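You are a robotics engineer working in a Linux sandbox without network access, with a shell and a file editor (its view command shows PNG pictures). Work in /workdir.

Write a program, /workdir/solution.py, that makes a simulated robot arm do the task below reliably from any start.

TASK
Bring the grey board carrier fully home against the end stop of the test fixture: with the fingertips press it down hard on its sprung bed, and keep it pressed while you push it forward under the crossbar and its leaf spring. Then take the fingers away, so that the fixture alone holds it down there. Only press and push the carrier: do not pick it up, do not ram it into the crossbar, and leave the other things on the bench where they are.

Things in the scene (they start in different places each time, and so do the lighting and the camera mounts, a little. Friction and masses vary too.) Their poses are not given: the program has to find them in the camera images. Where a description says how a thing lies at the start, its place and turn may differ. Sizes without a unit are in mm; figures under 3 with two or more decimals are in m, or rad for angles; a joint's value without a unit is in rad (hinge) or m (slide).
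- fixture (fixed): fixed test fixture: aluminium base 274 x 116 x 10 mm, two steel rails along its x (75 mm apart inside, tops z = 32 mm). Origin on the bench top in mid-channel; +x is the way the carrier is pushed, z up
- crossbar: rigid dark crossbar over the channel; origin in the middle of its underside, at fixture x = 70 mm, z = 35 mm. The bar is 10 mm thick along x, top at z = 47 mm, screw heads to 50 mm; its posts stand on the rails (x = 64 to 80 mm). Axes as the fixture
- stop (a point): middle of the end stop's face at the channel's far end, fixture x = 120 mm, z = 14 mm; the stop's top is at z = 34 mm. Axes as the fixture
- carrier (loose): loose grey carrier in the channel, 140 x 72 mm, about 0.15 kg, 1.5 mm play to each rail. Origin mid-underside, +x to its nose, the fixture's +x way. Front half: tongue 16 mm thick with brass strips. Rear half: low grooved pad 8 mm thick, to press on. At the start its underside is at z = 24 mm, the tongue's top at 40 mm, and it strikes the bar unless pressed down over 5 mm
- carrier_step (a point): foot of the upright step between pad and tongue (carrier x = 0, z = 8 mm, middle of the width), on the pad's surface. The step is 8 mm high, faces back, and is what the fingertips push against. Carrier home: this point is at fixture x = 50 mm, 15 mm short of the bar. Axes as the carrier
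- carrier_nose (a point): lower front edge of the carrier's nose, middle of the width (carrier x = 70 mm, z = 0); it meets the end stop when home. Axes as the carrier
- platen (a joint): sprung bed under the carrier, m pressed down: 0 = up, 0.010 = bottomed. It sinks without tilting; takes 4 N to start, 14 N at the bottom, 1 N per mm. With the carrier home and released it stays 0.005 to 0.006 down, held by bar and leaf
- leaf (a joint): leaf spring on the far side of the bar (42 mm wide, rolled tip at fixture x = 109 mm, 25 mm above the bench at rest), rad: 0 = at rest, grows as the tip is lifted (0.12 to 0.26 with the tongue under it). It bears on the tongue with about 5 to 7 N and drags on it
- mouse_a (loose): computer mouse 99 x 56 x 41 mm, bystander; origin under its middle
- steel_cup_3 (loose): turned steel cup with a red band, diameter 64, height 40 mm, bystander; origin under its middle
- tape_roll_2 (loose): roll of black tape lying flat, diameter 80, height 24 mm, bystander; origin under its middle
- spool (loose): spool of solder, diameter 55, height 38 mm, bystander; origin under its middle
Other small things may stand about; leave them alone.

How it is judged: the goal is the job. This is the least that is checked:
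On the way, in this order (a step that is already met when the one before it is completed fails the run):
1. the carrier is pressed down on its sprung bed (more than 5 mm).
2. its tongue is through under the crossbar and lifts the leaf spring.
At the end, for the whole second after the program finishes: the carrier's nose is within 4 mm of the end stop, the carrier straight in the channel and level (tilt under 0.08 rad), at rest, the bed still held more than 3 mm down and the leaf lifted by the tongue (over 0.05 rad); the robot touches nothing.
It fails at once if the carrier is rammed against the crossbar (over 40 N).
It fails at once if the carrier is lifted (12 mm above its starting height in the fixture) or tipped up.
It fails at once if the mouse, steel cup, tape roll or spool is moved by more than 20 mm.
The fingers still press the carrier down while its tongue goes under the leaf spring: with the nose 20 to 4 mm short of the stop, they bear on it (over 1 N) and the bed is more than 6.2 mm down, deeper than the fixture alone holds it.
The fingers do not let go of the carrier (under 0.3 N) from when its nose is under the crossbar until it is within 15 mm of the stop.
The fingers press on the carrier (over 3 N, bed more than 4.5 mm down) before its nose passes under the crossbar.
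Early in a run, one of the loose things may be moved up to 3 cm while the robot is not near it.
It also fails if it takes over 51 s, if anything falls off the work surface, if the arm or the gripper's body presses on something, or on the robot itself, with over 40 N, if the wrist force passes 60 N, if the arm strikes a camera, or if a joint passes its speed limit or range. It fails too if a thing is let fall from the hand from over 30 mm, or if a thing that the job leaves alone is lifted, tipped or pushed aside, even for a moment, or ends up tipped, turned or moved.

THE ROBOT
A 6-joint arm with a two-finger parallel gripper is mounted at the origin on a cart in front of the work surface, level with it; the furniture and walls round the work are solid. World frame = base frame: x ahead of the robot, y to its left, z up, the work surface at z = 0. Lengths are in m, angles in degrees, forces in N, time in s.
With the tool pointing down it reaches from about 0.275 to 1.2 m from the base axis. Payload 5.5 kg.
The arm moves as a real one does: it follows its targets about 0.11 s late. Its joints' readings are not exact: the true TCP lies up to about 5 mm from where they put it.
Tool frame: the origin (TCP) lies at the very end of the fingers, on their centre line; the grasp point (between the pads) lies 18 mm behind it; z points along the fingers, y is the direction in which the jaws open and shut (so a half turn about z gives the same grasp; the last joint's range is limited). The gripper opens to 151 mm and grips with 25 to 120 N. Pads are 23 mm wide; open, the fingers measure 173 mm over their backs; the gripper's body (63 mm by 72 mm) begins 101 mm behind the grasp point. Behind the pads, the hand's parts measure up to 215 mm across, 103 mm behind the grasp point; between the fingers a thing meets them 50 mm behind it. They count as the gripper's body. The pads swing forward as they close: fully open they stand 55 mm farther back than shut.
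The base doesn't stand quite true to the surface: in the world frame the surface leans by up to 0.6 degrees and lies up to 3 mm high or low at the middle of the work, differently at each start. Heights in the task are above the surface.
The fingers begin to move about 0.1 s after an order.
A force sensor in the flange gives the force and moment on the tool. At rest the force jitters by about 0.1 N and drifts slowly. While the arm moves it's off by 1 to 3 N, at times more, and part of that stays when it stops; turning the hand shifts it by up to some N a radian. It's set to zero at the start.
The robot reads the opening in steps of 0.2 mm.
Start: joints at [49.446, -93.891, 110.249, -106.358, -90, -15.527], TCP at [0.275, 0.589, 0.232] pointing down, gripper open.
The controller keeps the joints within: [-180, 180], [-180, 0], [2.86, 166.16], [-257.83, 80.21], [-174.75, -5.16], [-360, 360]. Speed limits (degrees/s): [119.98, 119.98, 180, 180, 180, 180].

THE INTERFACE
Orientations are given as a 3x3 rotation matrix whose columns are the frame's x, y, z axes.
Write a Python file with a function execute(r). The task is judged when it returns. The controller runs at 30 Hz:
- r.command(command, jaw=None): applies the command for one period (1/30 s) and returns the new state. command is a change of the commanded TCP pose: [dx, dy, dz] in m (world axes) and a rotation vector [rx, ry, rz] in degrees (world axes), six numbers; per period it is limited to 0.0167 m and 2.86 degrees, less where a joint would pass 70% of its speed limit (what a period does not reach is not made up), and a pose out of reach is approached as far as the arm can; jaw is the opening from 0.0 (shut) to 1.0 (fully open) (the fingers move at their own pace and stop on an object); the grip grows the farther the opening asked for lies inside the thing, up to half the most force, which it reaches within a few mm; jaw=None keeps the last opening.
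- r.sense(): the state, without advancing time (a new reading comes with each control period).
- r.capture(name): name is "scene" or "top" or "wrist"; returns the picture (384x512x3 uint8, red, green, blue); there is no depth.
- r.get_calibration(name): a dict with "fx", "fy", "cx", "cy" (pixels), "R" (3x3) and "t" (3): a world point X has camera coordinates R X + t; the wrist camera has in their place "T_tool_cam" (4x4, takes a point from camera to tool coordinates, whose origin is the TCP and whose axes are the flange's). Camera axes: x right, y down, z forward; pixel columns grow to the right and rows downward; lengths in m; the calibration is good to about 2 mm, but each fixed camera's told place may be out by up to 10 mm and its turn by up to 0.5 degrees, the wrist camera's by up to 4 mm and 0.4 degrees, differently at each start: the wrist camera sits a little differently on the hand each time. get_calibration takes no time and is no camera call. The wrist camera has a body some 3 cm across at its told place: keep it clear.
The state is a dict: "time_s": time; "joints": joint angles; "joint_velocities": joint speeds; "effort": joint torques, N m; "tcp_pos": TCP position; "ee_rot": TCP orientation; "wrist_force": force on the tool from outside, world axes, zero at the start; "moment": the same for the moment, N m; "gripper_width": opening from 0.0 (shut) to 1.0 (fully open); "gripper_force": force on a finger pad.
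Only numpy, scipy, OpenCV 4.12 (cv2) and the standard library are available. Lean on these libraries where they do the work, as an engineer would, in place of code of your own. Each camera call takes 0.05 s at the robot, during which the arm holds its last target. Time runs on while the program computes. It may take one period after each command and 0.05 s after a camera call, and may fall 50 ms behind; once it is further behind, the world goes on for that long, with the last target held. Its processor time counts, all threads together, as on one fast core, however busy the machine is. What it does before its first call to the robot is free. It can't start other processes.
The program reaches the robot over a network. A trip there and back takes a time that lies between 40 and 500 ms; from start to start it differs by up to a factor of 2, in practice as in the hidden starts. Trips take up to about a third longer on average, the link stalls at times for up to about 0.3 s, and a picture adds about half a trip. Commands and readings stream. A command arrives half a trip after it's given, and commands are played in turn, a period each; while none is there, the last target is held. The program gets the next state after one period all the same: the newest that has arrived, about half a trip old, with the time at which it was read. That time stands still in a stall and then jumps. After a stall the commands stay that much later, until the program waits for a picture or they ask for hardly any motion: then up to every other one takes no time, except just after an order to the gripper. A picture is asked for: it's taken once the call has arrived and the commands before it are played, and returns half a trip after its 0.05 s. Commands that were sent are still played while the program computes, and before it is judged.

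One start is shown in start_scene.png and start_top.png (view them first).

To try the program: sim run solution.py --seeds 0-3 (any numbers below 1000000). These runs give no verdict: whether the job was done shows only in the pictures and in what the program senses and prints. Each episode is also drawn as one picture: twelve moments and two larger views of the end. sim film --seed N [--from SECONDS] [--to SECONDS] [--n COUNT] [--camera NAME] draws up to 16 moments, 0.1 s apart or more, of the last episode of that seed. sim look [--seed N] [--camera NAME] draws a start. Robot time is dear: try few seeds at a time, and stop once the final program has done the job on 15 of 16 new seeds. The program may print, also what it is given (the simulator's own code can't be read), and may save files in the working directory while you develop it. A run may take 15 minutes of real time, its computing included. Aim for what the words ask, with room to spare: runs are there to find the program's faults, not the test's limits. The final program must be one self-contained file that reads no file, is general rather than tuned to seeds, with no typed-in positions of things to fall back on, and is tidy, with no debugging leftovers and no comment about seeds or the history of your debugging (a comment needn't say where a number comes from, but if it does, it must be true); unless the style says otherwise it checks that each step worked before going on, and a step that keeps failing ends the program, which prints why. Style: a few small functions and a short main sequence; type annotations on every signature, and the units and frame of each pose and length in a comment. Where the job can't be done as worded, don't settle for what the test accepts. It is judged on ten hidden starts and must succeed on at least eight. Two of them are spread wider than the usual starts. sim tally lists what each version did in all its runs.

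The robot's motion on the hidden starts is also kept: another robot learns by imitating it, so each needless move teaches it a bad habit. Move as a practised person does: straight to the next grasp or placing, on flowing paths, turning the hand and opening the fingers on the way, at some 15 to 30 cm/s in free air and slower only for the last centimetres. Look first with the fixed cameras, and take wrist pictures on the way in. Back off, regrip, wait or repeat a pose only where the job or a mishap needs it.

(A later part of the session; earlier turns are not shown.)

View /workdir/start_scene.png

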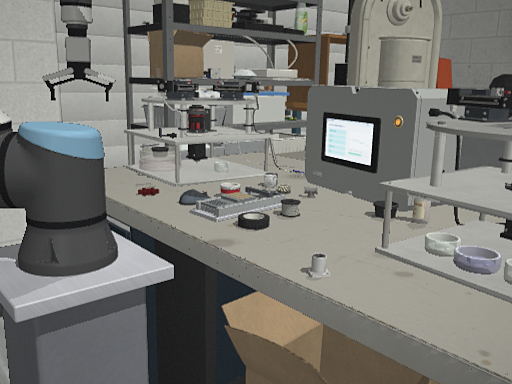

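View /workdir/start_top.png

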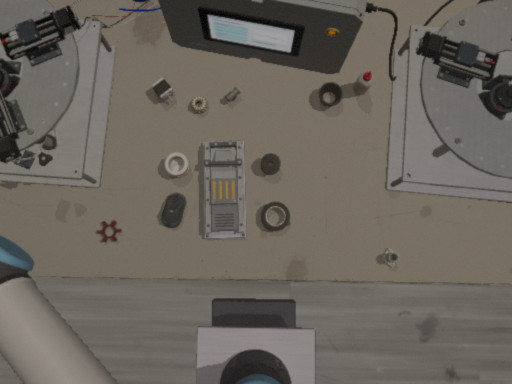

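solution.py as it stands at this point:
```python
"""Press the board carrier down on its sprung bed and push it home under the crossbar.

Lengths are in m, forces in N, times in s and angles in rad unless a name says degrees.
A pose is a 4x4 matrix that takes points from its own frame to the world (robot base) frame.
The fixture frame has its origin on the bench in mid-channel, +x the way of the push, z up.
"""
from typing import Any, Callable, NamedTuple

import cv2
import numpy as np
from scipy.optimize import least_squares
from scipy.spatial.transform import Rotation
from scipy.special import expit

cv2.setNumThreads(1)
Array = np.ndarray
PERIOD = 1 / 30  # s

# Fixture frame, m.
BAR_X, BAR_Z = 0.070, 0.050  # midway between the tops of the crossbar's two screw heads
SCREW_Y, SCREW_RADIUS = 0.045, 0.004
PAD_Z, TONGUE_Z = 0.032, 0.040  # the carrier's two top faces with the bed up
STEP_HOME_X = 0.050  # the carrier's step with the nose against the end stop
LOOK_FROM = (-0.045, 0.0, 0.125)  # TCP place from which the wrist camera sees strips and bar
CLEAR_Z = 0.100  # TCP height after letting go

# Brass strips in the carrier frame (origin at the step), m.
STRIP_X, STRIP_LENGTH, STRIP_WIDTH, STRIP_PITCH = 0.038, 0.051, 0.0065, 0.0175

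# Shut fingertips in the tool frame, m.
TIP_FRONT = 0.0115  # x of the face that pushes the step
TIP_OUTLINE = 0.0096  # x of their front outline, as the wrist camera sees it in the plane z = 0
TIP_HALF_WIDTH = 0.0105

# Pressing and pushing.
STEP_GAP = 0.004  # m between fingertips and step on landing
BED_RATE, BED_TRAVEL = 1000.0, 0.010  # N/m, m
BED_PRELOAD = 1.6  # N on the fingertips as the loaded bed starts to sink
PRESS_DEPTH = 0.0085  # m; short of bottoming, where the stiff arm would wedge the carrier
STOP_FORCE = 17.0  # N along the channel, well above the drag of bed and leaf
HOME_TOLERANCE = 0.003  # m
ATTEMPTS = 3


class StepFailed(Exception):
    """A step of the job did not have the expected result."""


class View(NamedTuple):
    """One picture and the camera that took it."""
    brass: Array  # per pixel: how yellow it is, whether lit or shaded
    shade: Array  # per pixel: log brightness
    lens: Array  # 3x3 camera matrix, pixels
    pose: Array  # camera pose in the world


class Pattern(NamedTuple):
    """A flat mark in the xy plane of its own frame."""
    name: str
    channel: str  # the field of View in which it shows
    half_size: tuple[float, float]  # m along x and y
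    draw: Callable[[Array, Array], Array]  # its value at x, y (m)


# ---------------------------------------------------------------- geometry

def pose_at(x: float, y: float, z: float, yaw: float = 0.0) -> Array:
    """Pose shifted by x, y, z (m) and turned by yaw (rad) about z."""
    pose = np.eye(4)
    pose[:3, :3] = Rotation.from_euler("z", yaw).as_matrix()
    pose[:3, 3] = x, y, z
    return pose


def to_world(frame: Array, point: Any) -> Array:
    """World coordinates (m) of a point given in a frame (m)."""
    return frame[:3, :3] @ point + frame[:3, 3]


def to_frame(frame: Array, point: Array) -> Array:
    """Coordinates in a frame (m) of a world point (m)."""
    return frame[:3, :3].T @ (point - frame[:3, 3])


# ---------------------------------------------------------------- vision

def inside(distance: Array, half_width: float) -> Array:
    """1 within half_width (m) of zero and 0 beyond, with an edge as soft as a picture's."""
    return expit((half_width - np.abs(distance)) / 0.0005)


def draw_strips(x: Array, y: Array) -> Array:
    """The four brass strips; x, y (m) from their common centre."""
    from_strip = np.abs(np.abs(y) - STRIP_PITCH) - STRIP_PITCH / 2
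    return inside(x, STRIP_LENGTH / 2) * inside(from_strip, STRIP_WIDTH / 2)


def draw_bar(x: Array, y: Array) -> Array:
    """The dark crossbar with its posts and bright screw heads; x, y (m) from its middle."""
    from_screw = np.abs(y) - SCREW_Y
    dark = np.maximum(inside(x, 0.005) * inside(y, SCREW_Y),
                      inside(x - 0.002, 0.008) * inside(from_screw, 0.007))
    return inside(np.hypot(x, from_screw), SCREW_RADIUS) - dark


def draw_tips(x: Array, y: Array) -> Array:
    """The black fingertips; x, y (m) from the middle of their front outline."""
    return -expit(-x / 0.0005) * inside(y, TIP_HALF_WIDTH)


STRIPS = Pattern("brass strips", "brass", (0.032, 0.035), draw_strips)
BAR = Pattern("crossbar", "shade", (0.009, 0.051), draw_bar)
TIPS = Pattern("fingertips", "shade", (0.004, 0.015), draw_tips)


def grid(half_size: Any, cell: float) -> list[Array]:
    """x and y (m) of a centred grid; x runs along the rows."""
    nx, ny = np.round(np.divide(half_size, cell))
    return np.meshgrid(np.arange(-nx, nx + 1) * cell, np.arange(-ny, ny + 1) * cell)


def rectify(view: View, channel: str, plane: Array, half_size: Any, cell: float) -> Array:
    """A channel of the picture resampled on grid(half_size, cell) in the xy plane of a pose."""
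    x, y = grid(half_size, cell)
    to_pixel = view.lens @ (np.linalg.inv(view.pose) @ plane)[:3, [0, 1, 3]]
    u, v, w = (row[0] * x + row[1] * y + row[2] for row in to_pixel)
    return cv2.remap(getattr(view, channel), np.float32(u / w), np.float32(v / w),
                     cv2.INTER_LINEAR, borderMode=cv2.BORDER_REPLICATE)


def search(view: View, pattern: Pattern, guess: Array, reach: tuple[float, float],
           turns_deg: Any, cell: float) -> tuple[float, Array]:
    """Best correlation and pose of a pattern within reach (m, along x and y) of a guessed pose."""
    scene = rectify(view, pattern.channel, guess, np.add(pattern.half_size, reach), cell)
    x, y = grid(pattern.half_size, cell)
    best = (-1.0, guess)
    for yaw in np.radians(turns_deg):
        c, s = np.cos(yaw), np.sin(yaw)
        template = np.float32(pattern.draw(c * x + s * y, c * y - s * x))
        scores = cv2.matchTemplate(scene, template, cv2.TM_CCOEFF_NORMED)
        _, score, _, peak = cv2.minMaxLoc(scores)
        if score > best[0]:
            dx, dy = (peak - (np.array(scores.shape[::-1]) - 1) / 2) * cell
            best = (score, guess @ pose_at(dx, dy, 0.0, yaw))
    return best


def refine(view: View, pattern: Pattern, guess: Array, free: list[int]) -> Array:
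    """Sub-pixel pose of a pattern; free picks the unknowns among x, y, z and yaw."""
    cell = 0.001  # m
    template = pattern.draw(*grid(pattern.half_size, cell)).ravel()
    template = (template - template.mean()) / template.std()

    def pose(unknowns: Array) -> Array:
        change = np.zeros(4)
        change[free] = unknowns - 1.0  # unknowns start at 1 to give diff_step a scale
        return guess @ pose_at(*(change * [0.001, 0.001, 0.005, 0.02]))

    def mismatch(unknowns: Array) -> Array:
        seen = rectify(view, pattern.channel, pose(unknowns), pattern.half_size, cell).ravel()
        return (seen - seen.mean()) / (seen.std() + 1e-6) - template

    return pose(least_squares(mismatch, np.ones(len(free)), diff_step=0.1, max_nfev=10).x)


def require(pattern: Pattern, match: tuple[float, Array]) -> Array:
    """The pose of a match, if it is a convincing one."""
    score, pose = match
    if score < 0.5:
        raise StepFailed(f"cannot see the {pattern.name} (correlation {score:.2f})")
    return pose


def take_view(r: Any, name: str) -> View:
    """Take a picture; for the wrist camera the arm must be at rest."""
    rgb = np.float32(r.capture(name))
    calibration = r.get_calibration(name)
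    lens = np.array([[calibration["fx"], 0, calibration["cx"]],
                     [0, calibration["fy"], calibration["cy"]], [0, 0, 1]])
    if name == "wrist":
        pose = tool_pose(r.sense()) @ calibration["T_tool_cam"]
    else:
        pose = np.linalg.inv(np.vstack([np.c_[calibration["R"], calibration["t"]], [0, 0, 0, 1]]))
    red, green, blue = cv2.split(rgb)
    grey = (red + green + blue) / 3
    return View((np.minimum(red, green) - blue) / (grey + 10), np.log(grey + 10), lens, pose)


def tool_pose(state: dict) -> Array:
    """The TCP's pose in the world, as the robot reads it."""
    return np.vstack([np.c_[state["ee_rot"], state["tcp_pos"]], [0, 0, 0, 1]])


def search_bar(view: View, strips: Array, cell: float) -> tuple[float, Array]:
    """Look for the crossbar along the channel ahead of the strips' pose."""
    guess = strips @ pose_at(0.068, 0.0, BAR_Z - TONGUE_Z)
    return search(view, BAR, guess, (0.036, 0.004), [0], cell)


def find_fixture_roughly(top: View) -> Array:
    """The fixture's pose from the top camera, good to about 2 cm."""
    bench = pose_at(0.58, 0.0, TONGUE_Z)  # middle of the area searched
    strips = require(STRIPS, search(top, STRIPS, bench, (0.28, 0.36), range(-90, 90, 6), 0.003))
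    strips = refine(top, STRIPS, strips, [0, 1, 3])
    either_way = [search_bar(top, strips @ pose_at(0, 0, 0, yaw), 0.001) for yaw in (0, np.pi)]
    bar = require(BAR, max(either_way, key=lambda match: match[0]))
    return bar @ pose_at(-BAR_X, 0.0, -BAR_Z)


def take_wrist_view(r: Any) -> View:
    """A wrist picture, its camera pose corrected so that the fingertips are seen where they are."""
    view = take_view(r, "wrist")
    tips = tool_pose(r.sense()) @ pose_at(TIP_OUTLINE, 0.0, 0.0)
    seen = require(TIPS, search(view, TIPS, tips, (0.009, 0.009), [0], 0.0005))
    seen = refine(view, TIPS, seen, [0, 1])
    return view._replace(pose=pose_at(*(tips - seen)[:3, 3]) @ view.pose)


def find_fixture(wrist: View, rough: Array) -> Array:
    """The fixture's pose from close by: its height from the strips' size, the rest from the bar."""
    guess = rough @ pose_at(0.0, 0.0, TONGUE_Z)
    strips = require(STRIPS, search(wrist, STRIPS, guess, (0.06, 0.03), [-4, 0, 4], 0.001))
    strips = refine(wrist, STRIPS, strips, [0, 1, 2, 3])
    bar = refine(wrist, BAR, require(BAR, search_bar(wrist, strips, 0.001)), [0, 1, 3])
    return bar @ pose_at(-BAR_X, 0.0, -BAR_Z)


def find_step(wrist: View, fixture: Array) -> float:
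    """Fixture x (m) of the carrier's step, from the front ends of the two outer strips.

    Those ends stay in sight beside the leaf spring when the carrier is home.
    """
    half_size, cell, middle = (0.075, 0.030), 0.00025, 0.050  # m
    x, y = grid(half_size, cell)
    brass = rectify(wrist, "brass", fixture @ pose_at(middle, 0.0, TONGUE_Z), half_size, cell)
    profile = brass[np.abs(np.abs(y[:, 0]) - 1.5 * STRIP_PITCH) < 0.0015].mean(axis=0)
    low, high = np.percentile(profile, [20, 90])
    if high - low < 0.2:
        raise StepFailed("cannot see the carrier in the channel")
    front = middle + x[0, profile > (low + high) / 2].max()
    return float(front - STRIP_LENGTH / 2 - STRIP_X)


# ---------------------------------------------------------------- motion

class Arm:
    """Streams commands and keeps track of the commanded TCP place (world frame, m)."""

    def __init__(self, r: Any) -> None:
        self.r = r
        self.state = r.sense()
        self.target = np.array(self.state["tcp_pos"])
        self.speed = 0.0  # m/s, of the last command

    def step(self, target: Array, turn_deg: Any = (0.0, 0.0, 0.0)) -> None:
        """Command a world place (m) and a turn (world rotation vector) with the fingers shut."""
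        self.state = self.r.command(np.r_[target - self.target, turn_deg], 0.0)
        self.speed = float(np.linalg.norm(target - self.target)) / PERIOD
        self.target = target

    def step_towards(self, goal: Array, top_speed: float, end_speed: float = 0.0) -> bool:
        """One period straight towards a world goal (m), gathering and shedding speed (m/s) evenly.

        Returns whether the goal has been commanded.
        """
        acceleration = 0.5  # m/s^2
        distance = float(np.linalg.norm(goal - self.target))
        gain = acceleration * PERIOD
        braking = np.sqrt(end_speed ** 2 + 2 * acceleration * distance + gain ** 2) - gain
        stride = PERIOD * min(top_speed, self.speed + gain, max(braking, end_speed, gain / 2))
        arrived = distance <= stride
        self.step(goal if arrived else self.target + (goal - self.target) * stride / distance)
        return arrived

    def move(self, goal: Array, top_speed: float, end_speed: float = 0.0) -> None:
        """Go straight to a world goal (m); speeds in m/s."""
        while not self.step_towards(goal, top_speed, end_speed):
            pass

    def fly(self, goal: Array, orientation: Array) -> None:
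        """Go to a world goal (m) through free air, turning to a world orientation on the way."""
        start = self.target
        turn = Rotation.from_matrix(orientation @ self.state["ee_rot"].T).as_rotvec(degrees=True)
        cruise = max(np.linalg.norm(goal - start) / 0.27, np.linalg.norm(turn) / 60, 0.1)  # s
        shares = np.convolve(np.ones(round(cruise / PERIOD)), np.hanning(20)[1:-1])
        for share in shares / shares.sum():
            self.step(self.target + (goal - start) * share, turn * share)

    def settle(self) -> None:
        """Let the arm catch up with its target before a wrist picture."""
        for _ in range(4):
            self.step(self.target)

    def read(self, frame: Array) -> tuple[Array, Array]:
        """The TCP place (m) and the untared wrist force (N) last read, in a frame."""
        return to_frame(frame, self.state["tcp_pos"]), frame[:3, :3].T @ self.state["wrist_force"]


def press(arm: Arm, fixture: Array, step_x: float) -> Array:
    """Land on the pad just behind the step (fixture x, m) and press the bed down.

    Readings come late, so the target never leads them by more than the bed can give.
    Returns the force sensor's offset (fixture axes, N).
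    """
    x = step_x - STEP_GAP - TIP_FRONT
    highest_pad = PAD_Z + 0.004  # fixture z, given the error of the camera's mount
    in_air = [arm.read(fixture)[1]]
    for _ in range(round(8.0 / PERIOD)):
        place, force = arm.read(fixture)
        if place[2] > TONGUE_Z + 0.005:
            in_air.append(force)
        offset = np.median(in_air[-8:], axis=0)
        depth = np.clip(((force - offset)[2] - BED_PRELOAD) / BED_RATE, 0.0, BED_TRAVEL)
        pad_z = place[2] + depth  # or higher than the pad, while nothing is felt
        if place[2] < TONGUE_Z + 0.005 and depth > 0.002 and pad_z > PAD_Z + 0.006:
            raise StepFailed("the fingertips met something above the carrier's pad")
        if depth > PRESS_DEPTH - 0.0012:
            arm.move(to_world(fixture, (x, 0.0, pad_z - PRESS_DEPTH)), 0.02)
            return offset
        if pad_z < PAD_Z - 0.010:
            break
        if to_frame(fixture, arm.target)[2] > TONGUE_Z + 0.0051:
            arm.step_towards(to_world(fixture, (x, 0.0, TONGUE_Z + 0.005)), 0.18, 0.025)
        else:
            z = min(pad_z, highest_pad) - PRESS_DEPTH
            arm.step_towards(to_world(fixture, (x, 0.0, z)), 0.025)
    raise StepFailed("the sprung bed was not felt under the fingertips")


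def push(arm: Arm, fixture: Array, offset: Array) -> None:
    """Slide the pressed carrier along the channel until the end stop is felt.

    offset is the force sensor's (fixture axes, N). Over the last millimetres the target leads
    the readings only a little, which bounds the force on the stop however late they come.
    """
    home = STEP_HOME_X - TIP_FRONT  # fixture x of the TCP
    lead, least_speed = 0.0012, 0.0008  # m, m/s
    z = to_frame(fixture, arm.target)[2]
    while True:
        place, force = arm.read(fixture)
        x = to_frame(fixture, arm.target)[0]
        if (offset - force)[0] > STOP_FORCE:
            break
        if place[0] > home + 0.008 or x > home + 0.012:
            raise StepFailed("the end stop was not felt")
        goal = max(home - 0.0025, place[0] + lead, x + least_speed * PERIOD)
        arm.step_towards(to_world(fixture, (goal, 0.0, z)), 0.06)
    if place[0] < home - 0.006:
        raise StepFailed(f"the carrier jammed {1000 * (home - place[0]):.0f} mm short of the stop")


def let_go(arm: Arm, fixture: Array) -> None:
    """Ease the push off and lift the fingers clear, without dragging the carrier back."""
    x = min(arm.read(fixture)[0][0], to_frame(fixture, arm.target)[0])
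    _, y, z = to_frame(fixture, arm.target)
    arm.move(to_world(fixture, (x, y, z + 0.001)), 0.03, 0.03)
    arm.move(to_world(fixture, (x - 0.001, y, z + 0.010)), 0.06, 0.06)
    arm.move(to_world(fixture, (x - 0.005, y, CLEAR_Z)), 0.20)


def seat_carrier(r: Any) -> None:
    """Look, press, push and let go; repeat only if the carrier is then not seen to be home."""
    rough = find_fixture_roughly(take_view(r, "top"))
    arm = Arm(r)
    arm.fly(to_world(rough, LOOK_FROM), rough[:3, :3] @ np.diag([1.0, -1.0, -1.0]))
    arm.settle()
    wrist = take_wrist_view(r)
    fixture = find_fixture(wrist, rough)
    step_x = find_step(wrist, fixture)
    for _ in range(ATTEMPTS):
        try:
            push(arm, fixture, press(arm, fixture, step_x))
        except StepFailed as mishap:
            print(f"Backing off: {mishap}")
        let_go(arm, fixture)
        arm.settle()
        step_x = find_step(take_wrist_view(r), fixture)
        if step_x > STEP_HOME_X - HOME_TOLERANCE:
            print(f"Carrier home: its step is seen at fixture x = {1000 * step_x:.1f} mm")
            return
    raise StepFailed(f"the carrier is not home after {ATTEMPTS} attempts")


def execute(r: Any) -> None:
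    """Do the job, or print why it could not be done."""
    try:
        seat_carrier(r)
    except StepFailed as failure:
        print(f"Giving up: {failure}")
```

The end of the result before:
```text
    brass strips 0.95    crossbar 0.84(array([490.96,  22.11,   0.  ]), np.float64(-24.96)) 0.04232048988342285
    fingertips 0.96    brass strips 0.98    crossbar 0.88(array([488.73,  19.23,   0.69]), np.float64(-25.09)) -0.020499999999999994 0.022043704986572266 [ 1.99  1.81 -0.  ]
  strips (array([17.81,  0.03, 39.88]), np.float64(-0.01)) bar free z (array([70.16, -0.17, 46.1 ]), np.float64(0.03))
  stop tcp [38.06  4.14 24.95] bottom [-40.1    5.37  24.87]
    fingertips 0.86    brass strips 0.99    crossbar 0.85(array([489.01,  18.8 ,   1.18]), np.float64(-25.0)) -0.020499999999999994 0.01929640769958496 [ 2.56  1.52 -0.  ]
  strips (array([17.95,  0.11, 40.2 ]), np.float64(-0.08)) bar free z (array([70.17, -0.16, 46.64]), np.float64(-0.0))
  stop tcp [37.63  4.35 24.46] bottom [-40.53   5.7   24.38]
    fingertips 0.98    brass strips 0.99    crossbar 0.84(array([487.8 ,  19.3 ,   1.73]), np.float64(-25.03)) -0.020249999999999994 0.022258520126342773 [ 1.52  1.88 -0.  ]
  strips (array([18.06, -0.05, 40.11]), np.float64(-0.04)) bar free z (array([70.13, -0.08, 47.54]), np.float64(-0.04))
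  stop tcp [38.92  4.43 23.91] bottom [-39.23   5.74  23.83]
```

```bash
cd /workdir; cat > wrap.txt <<'E'

import pickle as _pk
_execute = execute
class _Rec:
    def __init__(s, r): s.r=r; s.D={'cal':{n:r.get_calibration(n) for n in('top','wrist')},'pics':[],'log':[],'marks':[]}; s.c=None
    def get_calibration(s,n): return s.r.get_calibration(n)
    def sense(s): return s.r.sense()
    def capture(s,n):
        im=s.r.capture(n); s.D['pics'].append((n,im,s.r.sense(),len(s.D['log']))); return im
    def command(s,d,j=None):
        if s.c is None: s.c=np.array(s.r.sense()['tcp_pos'])
        st=s.r.command(d,j); s.c=s.c+d[:3]; s.D['log'].append((s.c,st)); return st
def execute(r):
    q=_Rec(r); g=globals()
    for n in ('press','push','let_go'):
        def w(*a,_f=g[n],_n=n):
            q.D['marks'].append((_n,len(q.D['log']),a[1])); return _f(*a)
        g[n]=w
    try: _execute(q)
    finally:
        n='d/r_%d.pk'%(q.D['cal']['top']['fx']*100); print(n); _pk.dump(q.D,open(n,'wb'))
E
cat > an.py <<'E'
import pickle,sys,numpy as np, solution as S
np.set_printoptions(precision=2,suppress=True,linewidth=200)
D=pickle.load(open(sys.argv[1],'rb')); k=int(sys.argv[2]); f=D['marks'][0][2]; m={i:n for n,i,_ in D['marks']}; i0=D['marks'][0][1]
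F0=D['log'][i0][1]['wrist_force']
for i,(c,s) in enumerate(D['log']):
    if i in m: print(m[i])
    if i>=i0-6 and i%k==0: print(i,round(s['time_s'],2),S.to_frame(f,c)*1e3,S.to_frame(f,s['tcp_pos'])*1e3,f[:3,:3].T@(s['wrist_force']-F0))
E
cat solution.py wrap.txt > dev.py; sim run dev.py --seeds 0-2
```

```text
seed 0: ran (13.14 s)
  peaks (forces smoothed over 0.04 s; joint_speed as a share of its limit): {'wrist_N': 20.38, 'joint_speed': 0.3}
  printed:
    Carrier home: its step is seen at fixture x = 49.5 mm
    d/r_48667.pk
seed 1: ran (14.57 s)
  peaks (forces smoothed over 0.04 s; joint_speed as a share of its limit): {'wrist_N': 20.37, 'joint_speed': 0.26}
  printed:
    Carrier home: its step is seen at fixture x = 51.3 mm
    d/r_48667.pk
seed 2: ran (13.74 s)
  peaks (forces smoothed over 0.04 s; joint_speed as a share of its limit): {'wrist_N': 21.03, 'joint_speed': 0.27}
  printed:
    Carrier home: its step is seen at fixture x = 49.5 mm
    d/r_48667.pk
seed 0 drawn, picture: /workdir/pics/film_6_0.png
seed 1 drawn, picture: /workdir/pics/film_6_1.png
seed 2 drawn, picture: /workdir/pics/film_6_2.png
3 run
```

```bash
cd /workdir; sed -i "s/q.D\['cal'\]\['top'\]\['fx'\]\*100/abs(q.D['cal']['top']['t'][0])*1e6/" wrap.txt; python an.py d/r_48667.pk 2
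```

View /workdir/pics/film_6_1.png

```text
82 3.01 [-49.93  21.52 128.03] [-51.3   69.42 136.85] [-0.93 -0.3  -0.16]
84 3.08 [-49.93  21.52 128.03] [-50.85  54.18 134.03] [-0.55 -1.77 -0.78]
86 3.12 [-49.93  21.52 128.03] [-50.58  44.42 132.23] [-0.31 -2.06  0.42]
press
88 3.67 [-49.93  21.1  126.42] [-49.93  21.51 128.02] [-0.24 -0.14  0.12]
90 3.74 [-49.93  20.12 122.65] [-49.93  21.52 128.03] [-0.14  0.07  0.11]
92 3.81 [-49.94  18.59 116.74] [-49.93  21.52 128.03] [-0.39  0.11 -0.08]
94 3.88 [-49.95  16.5  108.67] [-49.93  21.52 128.03] [-0.01 -0.08  0.03]
96 3.93 [-49.96  13.85  98.45] [-49.91  21.49 127.97] [-0.4   0.29  0.25]
98 4.0 [-49.96  10.84  86.84] [-49.82  21.17 127.08] [-0.43  0.34  0.5 ]
100 4.08 [-49.97   7.84  75.27] [-49.77  20.37 124.12] [-0.28  0.44  0.63]
102 4.12 [-49.98   5.25  65.28] [-49.73  19.66 121.47] [-0.03 -0.42  1.53]
104 4.18 [-49.99   3.19  57.32] [-49.67  18.05 115.52] [-0.62 -0.28  1.25]
106 4.28 [-49.99   1.65  51.35] [-49.79  15.24 104.34] [ 0.2  -0.97 -1.81]
108 4.34 [-50.     0.6   47.33] [-49.88  13.36  96.67] [-0.35 -0.19  1.82]
110 4.41 [-50.     0.03  45.12] [-49.68  10.62  86.83] [-0.5   0.1   1.91]
112 4.47 [-50.    -0.    44.32] [-49.82   7.9   75.93] [-0.3  -0.46  0.09]
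114 4.54 [-50.    -0.    42.65] [-50.02   5.51  66.04] [ 0.24 -0.69  0.12]
116 4.59 [-50.    -0.    40.98] [-50.03   3.91  59.91] [-0.49 -1.03 -0.  ]
118 4.66 [-50.    -0.    39.32] [-50.16   2.3   53.3 ] [ 0.02 -1.1  -0.91]
120 4.74 [-50.    -0.    37.65] [-50.19   0.92  47.89] [ 0.22 -0.72 -0.44]
122 4.79 [-50.    -0.    35.98] [-50.21   0.46  46.06] [-0.52 -0.43 -0.05]
124 4.86 [-50.    -0.    34.32] [-50.1    0.14  44.55] [-0.08 -0.41  0.52]
126 4.92 [-50.    -0.    32.65] [-50.02   0.02  43.05] [-0.57 -0.32  0.04]
128 4.99 [-50.    -0.    30.98] [-50.     0.    41.43] [-0.72 -0.66  0.51]
130 5.08 [-50.    -0.    29.32] [-50.    -0.    39.36] [-0.57 -0.15  0.19]
132 5.14 [-50.    -0.    27.86] [-50.    -0.    37.69] [-0.05 -0.54  0.7 ]
134 5.21 [-50.   -0.   27.5] [-50.     0.    36.03] [-0.09 -0.3   0.35]
136 5.27 [-50.   -0.   27.5] [-49.98  -0.04  34.62] [-1.25  0.38  2.7 ]
138 5.33 [-50.   -0.   27.5] [-49.95  -0.07  33.01] [-2.14  0.52  4.51]
140 5.4 [-50.   -0.   27.5] [-49.89  -0.13  31.42] [-2.49  0.17  6.08]
142 5.47 [-50.   -0.   27.5] [-49.85  -0.17  29.65] [-2.88  0.67  7.66]
144 5.53 [-50.   -0.   27.5] [-49.84  -0.18  28.69] [-2.72  0.65  8.62]
push
146 5.59 [-49.26  -0.    27.68] [-49.84  -0.18  28.05] [-3.18  1.12  9.01]
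148 5.66 [-46.13  -0.    27.68] [-49.8   -0.21  27.89] [-3.41  1.08  9.52]
150 5.73 [-42.13  -0.    27.68] [-49.75  -0.25  27.88] [-3.3   1.03  9.48]
152 5.8 [-38.13  -0.    27.68] [-49.74  -0.26  27.89] [-3.37  1.    9.56]
154 5.86 [-34.13  -0.    27.68] [-49.74  -0.25  27.89] [-3.21  0.9   9.27]
156 5.94 [-30.13  -0.    27.68] [-49.27  -0.23  28.  ] [-4.46  0.06  9.3 ]
158 6.0 [-26.13  -0.    27.68] [-47.55  -0.3   28.05] [-5.18 -0.58  9.38]
160 6.07 [-22.13  -0.    27.68] [-44.27  -0.36  28.11] [-3.49 -0.84  9.53]
162 6.14 [-18.13  -0.    27.68] [-39.95  -0.39  28.1 ] [-3.42 -0.06  8.91]
164 6.21 [-14.13  -0.    27.68] [-36.13  -0.43  28.21] [-3.49 -0.1   9.31]
166 6.27 [-10.13  -0.    27.68] [-33.15  -0.4   28.16] [-3.95 -0.2   9.09]
168 6.33 [-6.13 -0.   27.68] [-29.88  -0.38  28.13] [-3.98 -0.3   8.36]
170 6.41 [-2.13 -0.   27.68] [-24.97  -0.38  28.11] [-3.27 -0.08  9.28]
172 6.46 [ 1.87 -0.   27.68] [-21.97  -0.39  28.13] [-3.54 -0.46  8.41]
174 6.51 [ 5.87 -0.   27.68] [-18.97  -0.39  28.15] [-3.31 -0.87  8.71]
176 6.6 [ 9.87 -0.   27.68] [-13.47  -0.38  28.14] [-3.44 -0.35  8.3 ]
178 6.67 [13.87 -0.   27.68] [-9.47 -0.37 28.13] [-3.97 -0.54  9.25]
180 6.73 [17.87 -0.   27.68] [-5.47 -0.37 28.13] [-4.02 -1.06  9.08]
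182 6.79 [21.87 -0.   27.68] [-1.97 -0.37 28.13] [-3.6  -0.31  8.  ]
184 6.86 [25.87 -0.   27.68] [ 2.03 -0.37 28.13] [-2.94  0.1   8.42]
186 6.94 [29.87 -0.   27.68] [ 7.01 -0.35 28.12] [-3.69 -0.12  7.11]
188 7.01 [33.53 -0.   27.68] [10.51 -0.3  28.01] [-4.8  -0.59  7.5 ]
190 7.06 [35.48 -0.   27.68] [12.84 -0.2  27.83] [-8.   -1.12  3.46]
192 7.15 [36.   -0.   27.68] [17.36  0.03 27.47] [-7.62  0.28  3.84]
194 7.2 [36.05 -0.   27.68] [20.17  0.06 27.43] [-7.94 -0.21  3.35]
196 7.27 [36.11 -0.   27.68] [24.12  0.06 27.43] [-7.37 -0.97  3.45]
198 7.34 [36.16 -0.   27.68] [28.63  0.05 27.46] [-6.98 -0.24  3.78]
200 7.4 [36.21 -0.   27.68] [31.75  0.02 27.49] [-5.59 -0.64  3.54]
202 7.47 [36.27 -0.   27.68] [34.22 -0.02 27.58] [-4.78 -0.58  3.85]
204 7.53 [36.32 -0.   27.68] [35.2  -0.02 27.58] [-5.31 -0.25  3.4 ]
206 7.58 [36.65 -0.   27.68] [35.57 -0.02 27.57] [-5.38 -0.43  3.61]
208 7.65 [36.85 -0.   27.68] [35.71 -0.01 27.57] [-5.26 -0.59  3.45]
210 7.7 [36.94  0.   27.68] [35.77 -0.01 27.57] [-5.21 -0.64  3.47]
212 7.82 [37.    0.   27.68] [35.86 -0.01 27.57] [-5.27 -0.5   3.77]
214 7.88 [37.09 -0.   27.68] [35.96 -0.01 27.57] [-5.34 -0.57  3.55]
216 7.95 [37.29 -0.   27.68] [36.23  0.   27.57] [-5.08 -0.65  3.62]
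218 8.01 [37.51  0.   27.68] [36.4  -0.   27.57] [-5.2  -0.53  3.66]
220 8.05 [37.66  0.   27.68] [36.48 -0.   27.58] [-5.13 -0.38  3.58]
222 8.07 [37.72  0.   27.68] [36.52 -0.   27.57] [-5.16 -0.51  3.73]
224 8.14 [37.77  0.   27.68] [36.6  -0.   27.57] [-5.07 -0.56  3.77]
226 8.25 [37.93 -0.   27.68] [36.77  0.   27.57] [-5.34 -0.49  3.54]
228 8.32 [38.07 -0.   27.68] [36.97  0.01 27.57] [-5.49 -0.54  3.6 ]
230 8.41 [38.32  0.   27.68] [37.2  -0.   27.57] [-5.21 -0.42  3.64]
232 8.46 [38.42 -0.   27.68] [37.27 -0.   27.57] [-5.36 -0.46  3.63]
234 8.53 [38.5   0.   27.68] [37.33  0.   27.57] [-5.33 -0.39  3.55]
236 8.59 [38.55  0.   27.68] [37.37  0.   27.57] [-5.32 -0.49  3.62]
238 8.68 [38.68  0.   27.68] [37.61  0.01 27.57] [-5.42 -0.45  3.53]
240 8.71 [38.88 -0.   27.68] [37.71  0.   27.57] [-5.42 -0.57  3.51]
242 8.78 [39.03  0.   27.68] [37.93  0.   27.57] [-5.32 -0.36  3.36]
244 8.87 [39.23 -0.   27.68] [38.07  0.   27.57] [-5.47 -0.31  3.73]
246 8.93 [39.3   0.   27.68] [38.13  0.01 27.57] [-5.55 -0.27  3.55]
248 8.99 [39.37 -0.   27.68] [38.22  0.01 27.57] [-5.37 -0.26  3.47]
250 9.06 [39.5  -0.   27.68] [38.38  0.   27.57] [-5.33 -0.42  3.41]
252 9.13 [39.67  0.   27.68] [38.56  0.01 27.57] [-5.44 -0.41  3.5 ]
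254 9.2 [39.85  0.   27.68] [38.73  0.   27.57] [-5.22 -0.43  3.61]
256 9.28 [40.01  0.   27.68] [38.88  0.01 27.57] [-5.3  -0.31  3.42]
258 9.34 [40.12  0.   27.68] [38.96  0.   27.57] [-5.49 -0.39  3.56]
260 9.4 [40.19 -0.   27.68] [39.05  0.   27.57] [-5.34 -0.34  3.37]
262 9.47 [40.31  0.   27.68] [39.19  0.01 27.57] [-5.23 -0.37  3.5 ]
264 9.53 [40.47 -0.   27.68] [39.34  0.01 27.56] [-5.42 -0.34  3.45]
266 9.6 [40.64 -0.   27.68] [39.51  0.01 27.56] [-5.08 -0.29  3.68]
268 9.68 [40.77 -0.   27.68] [39.63  0.   27.57] [-5.01 -0.3   3.55]
270 9.73 [40.89  0.   27.68] [39.72  0.   27.57] [-5.17 -0.32  3.73]
272 9.78 [40.95  0.   27.68] [39.81  0.01 27.57] [-5.23 -0.45  3.62]
274 9.86 [41.07  0.   27.68] [39.97  0.01 27.56] [-5.4  -0.31  3.6 ]
276 9.94 [41.27  0.   27.68] [40.21  0.01 27.57] [-5.46 -0.19  3.43]
278 10.01 [41.47  0.   27.68] [40.29  0.01 27.55] [-6.25 -0.41  3.62]
280 10.07 [41.53  0.   27.68] [40.33  0.01 27.53] [-7.06 -0.57  4.21]
282 10.14 [41.58  0.   27.68] [40.36  0.02 27.49] [-7.85 -0.64  4.69]
284 10.21 [41.63 -0.   27.68] [40.41  0.04 27.45] [-8.65 -0.38  5.07]
286 10.28 [41.69 -0.   27.68] [40.46  0.07 27.4 ] [-9.64 -0.42  5.04]
288 10.34 [41.74 -0.   27.68] [40.51  0.11 27.34] [-10.21  -0.26   5.36]
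290 10.4 [41.79  0.   27.68] [40.54  0.13 27.3 ] [-10.6   -0.15   5.49]
292 10.47 [41.85  0.   27.68] [40.56  0.14 27.28] [-11.01  -0.25   5.62]
294 10.53 [41.9  -0.   27.68] [40.57  0.14 27.26] [-11.43  -0.14   5.76]
296 10.6 [41.95 -0.   27.68] [40.59  0.15 27.25] [-11.39  -0.38   5.76]
298 10.67 [42.01 -0.   27.68] [40.6   0.16 27.23] [-11.81  -0.18   5.99]
300 10.74 [42.06 -0.   27.68] [40.62  0.16 27.21] [-12.2   -0.41   6.12]
302 10.81 [42.11  0.   27.68] [40.63  0.16 27.18] [-12.94  -0.4    6.18]
304 10.88 [42.17  0.   27.68] [40.65  0.16 27.16] [-13.11  -0.4    6.33]
306 10.94 [42.22 -0.   27.68] [40.65  0.16 27.15] [-13.35  -0.47   6.64]
308 10.95 [42.27 -0.   27.68] [40.66  0.16 27.15] [-13.33  -0.43   6.54]
310 11.01 [42.33  0.   27.68] [40.67  0.17 27.14] [-13.95  -0.52   6.72]
312 11.13 [42.38  0.   27.68] [40.7   0.17 27.1 ] [-14.73  -0.54   7.32]
314 11.2 [42.43 -0.   27.68] [40.71  0.17 27.08] [-15.04  -0.73   7.28]
316 11.28 [42.49 -0.   27.68] [40.72  0.18 27.06] [-15.67  -0.63   7.45]
318 11.35 [42.54 -0.   27.68] [40.73  0.18 27.04] [-15.98  -0.85   7.55]
320 11.42 [42.59 -0.   27.68] [40.74  0.18 27.02] [-16.55  -0.81   7.89]
322 11.47 [42.65 -0.   27.68] [40.76  0.18 27.01] [-16.61  -0.98   7.98]
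324 11.54 [42.7  -0.   27.68] [40.77  0.18 26.99] [-17.42  -0.82   8.37]
let_go
326 11.6 [41.29 -0.   28.41] [40.78  0.18 26.98] [-17.6   -0.89   8.41]
328 11.67 [40.64 -0.   29.82] [40.79  0.18 26.97] [-17.97  -1.18   8.36]
330 11.72 [40.23 -0.   33.51] [40.8   0.18 26.96] [-18.25  -1.23   8.62]
332 11.78 [39.79 -0.   37.48] [40.81  0.19 26.93] [-18.72  -1.21   8.61]
334 11.82 [39.72 -0.   38.43] [40.82  0.19 26.92] [-19.07  -1.27   8.82]
336 11.91 [39.51 -0.   41.61] [40.59  0.16 27.14] [-9.34 -1.9   0.23]
338 11.97 [39.17 -0.   47.  ] [40.35  0.18 28.1 ] [-3.72 -1.49 -0.39]
340 12.06 [38.68 -0.   54.6 ] [40.22  0.14 30.61] [-0.61 -0.4  -0.71]
342 12.09 [38.05 -0.   64.43] [40.15  0.12 31.97] [ 0.14 -0.56 -1.01]
344 12.16 [37.35 -0.   75.39] [39.96  0.04 35.24] [-0.06 -0.35  0.27]
346 12.22 [36.78 -0.   84.27] [39.88 -0.04 37.59] [-0.38  0.06  0.39]
348 12.33 [36.34 -0.   91.07] [39.28  0.1  42.55] [ 0.01 -1.15 -1.14]
350 12.41 [36.03 -0.   95.86] [38.8   0.13 48.98] [-0.65 -0.51 -0.34]
352 12.47 [35.85 -0.   98.71] [38.28  0.13 57.05] [-0.69 -0.25 -1.29]
354 12.54 [35.77 -0.   99.86] [37.73  0.08 67.03] [-0.82 -0.2   0.35]
356 12.61 [ 35.77  -0.   100.  ] [37.33 -0.04 77.02] [-0.24 -0.13  0.77]
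358 12.65 [ 35.77  -0.   100.  ] [37.08 -0.1  82.51] [-0.16 -0.43  1.34]
```

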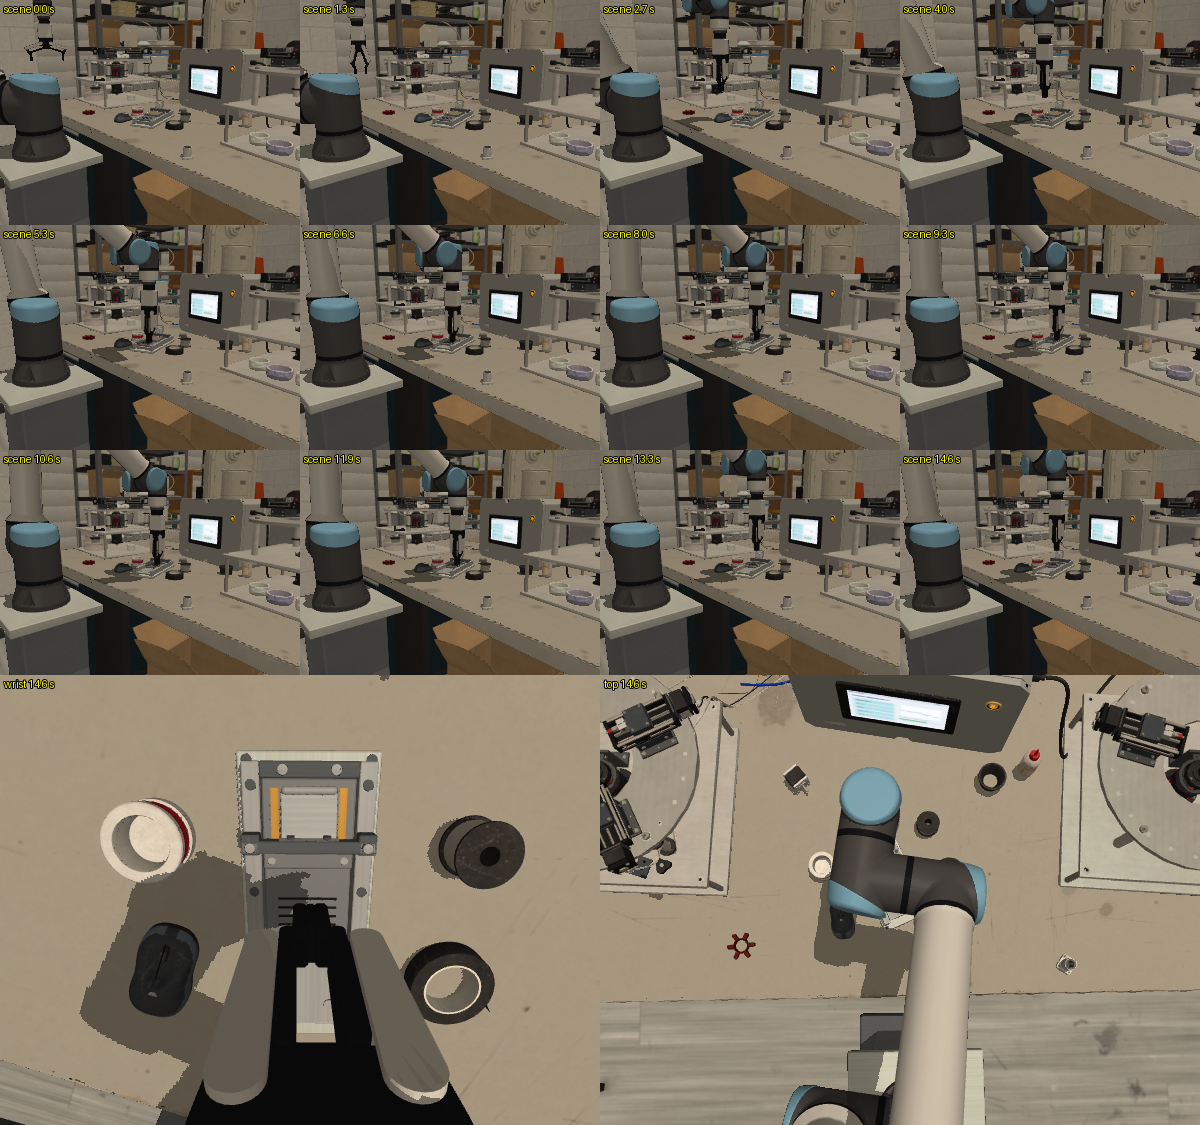

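```bash
cd /workdir; python - <<'E'
s=open('solution.py').read()
a=s.index("    def step_towards"); b=s.index("    def fly")
s=s[:a]+'''    def step_towards(self, goal: Array, top_speed: float, end_speed: float = 0.0) -> None:
        """One period straight towards a world goal (m), changing speed (m/s) evenly."""
        acceleration = 0.5  # m/s^2
        distance = float(np.linalg.norm(goal - self.target))
        gain = acceleration * PERIOD
        braking = np.sqrt(end_speed ** 2 + 2 * acceleration * distance + gain ** 2) - gain
        stride = PERIOD * min(top_speed, self.speed + gain, max(braking, end_speed, gain / 2))
        self.step(self.target + (goal - self.target) * stride / max(distance, stride))

    def move(self, goal: Array, top_speed: float, end_speed: float = 0.0) -> None:
        """Go straight to a world goal (m), or flow through it at end_speed; speeds in m/s."""
        while np.linalg.norm(goal - self.target) > end_speed * PERIOD + 1e-6:
            self.step_towards(goal, top_speed, end_speed)

'''+s[b:]
a=s.index("def press("); b=s.index("def let_go")
s=s[:a]+'''def press(arm: Arm, fixture: Array, step_x: float) -> Array:
    """Land on the pad just behind the step (fixture x, m) and press the bed down.

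    Readings come late, so the target never leads them by more than the bed can give.
    Returns the force sensor's offset (fixture axes, N).
    """
    x = step_x - STEP_GAP - TIP_FRONT  # fixture x of the TCP
    above = TONGUE_Z + HEIGHT_ERROR  # fixture z above which nothing can be touched
    arm.move(to_world(fixture, (x, 0.0, above)), 0.18, 0.025)
    in_air, pad_heights = [arm.read(fixture)[1]], []
    for _ in range(round(5.0 / PERIOD)):
        place, force = arm.read(fixture)
        offset = np.median(in_air[-9:], axis=0)
        load = (force - offset)[2]
        if place[2] > above or load < 0.75 * BED_PRELOAD:
            in_air.append(force)
            load, pad_heights = 0.0, []
        depth = np.clip((load - BED_PRELOAD) / BED_RATE, 0.0, BED_TRAVEL)
        if depth > 0.001:
            pad_heights.append(place[2] + depth)
        pad_z = np.median(pad_heights[-9:]) if pad_heights else min(place[2], PAD_Z + 0.003)
        if depth > 0.004 and pad_z > PAD_Z + HEIGHT_ERROR:
            raise StepFailed("the fingertips met something above the carrier's pad")
        if pad_z < PAD_Z - 2 * HEIGHT_ERROR:
            break
        goal = to_world(fixture, (x, 0.0, pad_z - PRESS_DEPTH))
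        if depth > PRESS_DEPTH - 0.002:
            arm.move(goal, 0.025)
            return offset
        arm.step_towards(goal, 0.025)
    raise StepFailed("the sprung bed was not felt under the fingertips")


def push(arm: Arm, fixture: Array, offset: Array) -> None:
    """Slide the pressed carrier along the channel until the end stop is felt.

    offset is the force sensor's (fixture axes, N). Beyond the expected end the target leads
    the readings only a little, which bounds the force on the stop however late they come.
    """
    home = STEP_HOME_X - TIP_FRONT  # fixture x of the TCP
    lead, least_speed = 0.0018, 0.001  # m, m/s
    z = to_frame(fixture, arm.target)[2]
    drag = JAM_FORCE
    while (x := to_frame(fixture, arm.target)[0]) < home + 0.010:
        place, force = arm.read(fixture)
        resistance = (offset - force)[0]
        if place[0] < home - 0.005:
            if resistance > JAM_FORCE:
                raise StepFailed(f"the carrier jammed {1000 * (home - place[0]):.0f} mm short")
            drag = resistance
        elif resistance > drag + STOP_FORCE:
            return
        goal = max(home - 0.001, place[0] + lead, x + least_speed * PERIOD)
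        arm.step_towards(to_world(fixture, (goal, 0.0, z)), 0.06 if x < home - 0.008 else 0.025)
    raise StepFailed("the end stop was not felt")


'''+s[b:]
s=s.replace("PRESS_DEPTH = 0.0085","PRESS_DEPTH = 0.009").replace("STOP_FORCE = 17.0  # N along the channel, well above the drag of bed and leaf","STOP_FORCE = 7.0  # N on top of the drag of bed and leaf that tells of the end stop\nJAM_FORCE = 25.0  # N along the channel, well above that drag\nHEIGHT_ERROR = 0.006  # m by which the wrist camera may misjudge a height")
s=s.replace("0.038, 0.051, 0.0065, 0.0175","0.038, 0.0515, 0.0065, 0.01767")
open('solution.py','w').write(s)
E
cat > summ.py <<'E'
import pickle,sys,glob,os,numpy as np, solution as S
for fn in sys.argv[1:]:
    D=pickle.load(open(fn,'rb')); M=D['marks']
    if len(M)<3: print(fn,'short',[m[0] for m in M]); continue
    f=M[0][2]; i0,i1,i2=[m[1] for m in M[:3]]
    C=np.array([S.to_frame(f,c) for c,_ in D['log']])*1e3; P=np.array([S.to_frame(f,s['tcp_pos']) for _,s in D['log']])*1e3
    F=np.array([f[:3,:3].T@s['wrist_force'] for _,s in D['log']]); T=np.array([s['time_s'] for _,s in D['log']]); I=np.arange(len(T))
    pad=C[i1-1,2]+S.PRESS_DEPTH*1e3
    air=(I>i0)&(I<i1)&(P[:,2]>pad+1.5)&(P[:,2]<pad+9); F=F-np.median(F[air],0)
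    k=(I>=i1)&(I<i2); pre=k&(P[:,0]<0); 
    j=np.where(k&(P[:,0]>33))[0]; dr=np.median(-F[j[:5],0]); c=[q for q in range(j[0],i2+1) if -F[q,0]<dr+1.5][-1]; xs=P[c,0]
    lf=k&(P[:,0]>xs-20)&(P[:,0]<xs-4); e=np.where(pre)[0]
    lag=np.median([(C[q,0]-P[q,0])/60 for q in e[-5:]])
    print(f"{fn[2:-3]:9s} xy {f[0,3]:.2f} {f[1,3]:+.2f} yaw {np.degrees(np.arctan2(f[1,0],f[0,0])):+3.0f} land {C[i1-1,0]:.0f} pad {pad:.1f} stop {xs:.1f} Fz0 {np.median(F[e[4:10],2]):.1f} Fz1 {np.median(F[e[-8:],2]):.1f} leafFz {F[lf,2].min():.1f}..{F[lf,2].max():.1f} dragmax {(-F[lf,0]).max():.1f} Fy {abs(F[k,1]).max():.1f} peakFx {(-F[i1:,0]).max():.0f} Fz {F[i1:,2].max():.0f} lag {lag:.2f} creep {(i2-np.where(k&(C[:,0]>36))[0][0])/30:.1f}s n{len(M)//3}")
E
rm d/r_*; cat solution.py wrap.txt > dev.py; sim run dev.py --seeds 3-8 | grep -v drawn; python summ.py $(ls -tr d/r_*)
```

```text
seed 3: ran (10.92 s)
  peaks (forces smoothed over 0.04 s; joint_speed as a share of its limit): {'wrist_N': 40.81, 'joint_speed': 0.3}
  printed:
    Carrier home: its step is seen at fixture x = 49.8 mm
    d/r_44631.pk
seed 4: stopped at 5.80 s: the force at the wrist passed 60 N (5.8 s)
  peaks (forces smoothed over 0.04 s; joint_speed as a share of its limit): {'wrist_N': 60.92, 'joint_speed': 0.3}
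  printed:
    Backing off: the fingertips met something above the carrier's pad
    d/r_52122.pk
seed 5: ran (12.71 s)
  peaks (forces smoothed over 0.04 s; joint_speed as a share of its limit): {'wrist_N': 19.6, 'joint_speed': 0.29}
  printed:
    Backing off: the fingertips met something above the carrier's pad
    Backing off: the fingertips met something above the carrier's pad
    Backing off: the fingertips met something above the carrier's pad
    Giving up: the carrier is not home after 3 attempts
    d/r_49938.pk
seed 6: ran (10.94 s)
  peaks (forces smoothed over 0.04 s; joint_speed as a share of its limit): {'wrist_N': 17.01, 'joint_speed': 0.26}
  printed:
    Carrier home: its step is seen at fixture x = 49.5 mm
    d/r_17709.pk
seed 7: ran (11.86 s)
  peaks (forces smoothed over 0.04 s; joint_speed as a share of its limit): {'wrist_N': 16.91, 'joint_speed': 0.32}
  printed:
    Carrier home: its step is seen at fixture x = 50.0 mm
    d/r_24556.pk
seed 8: ran (10.94 s)
  peaks (forces smoothed over 0.04 s; joint_speed as a share of its limit): {'wrist_N': 18.55, 'joint_speed': 0.3}
  printed:
    Carrier home: its step is seen at fixture x = 50.0 mm
    d/r_43768.pk
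6 run
d/r_52122.pk short ['press', 'let_go']
r_44631   xy 0.49 +0.05 yaw  +4 land -59 pad 34.3 stop 38.6 Fz0 10.0 Fz1 10.2 leafFz 8.6..9.5 dragmax 7.6 Fy 1.1 peakFx 27 Fz 33 lag 0.34 creep 0.9s n1
r_17709   xy 0.57 +0.04 yaw  -7 land -30 pad 37.0 stop 38.0 Fz0 9.9 Fz1 9.1 leafFz 4.5..5.4 dragmax 6.4 Fy 0.7 peakFx 16 Fz 11 lag 0.36 creep 1.3s n1
numpy/_core/fromnumeric.py:3860: RuntimeWarning: Mean of empty slice.
  return _methods._mean(a, axis=axis, dtype=dtype,
numpy/_core/_methods.py:144: RuntimeWarning: invalid value encountered in scalar divide
  ret = ret.dtype.type(ret / rcount)
Traceback (most recent call last):
  File "/workdir/summ.py", line 11, in <module>
    j=np.where(k&(P[:,0]>33))[0]; dr=np.median(-F[j[:5],0]); c=[q for q in range(j[0],i2+1) if -F[q,0]<dr+1.5][-1]; xs=P[c,0]
                                                                                 ~^^^
IndexError: index 0 is out of bounds for axis 0 with size 0
```

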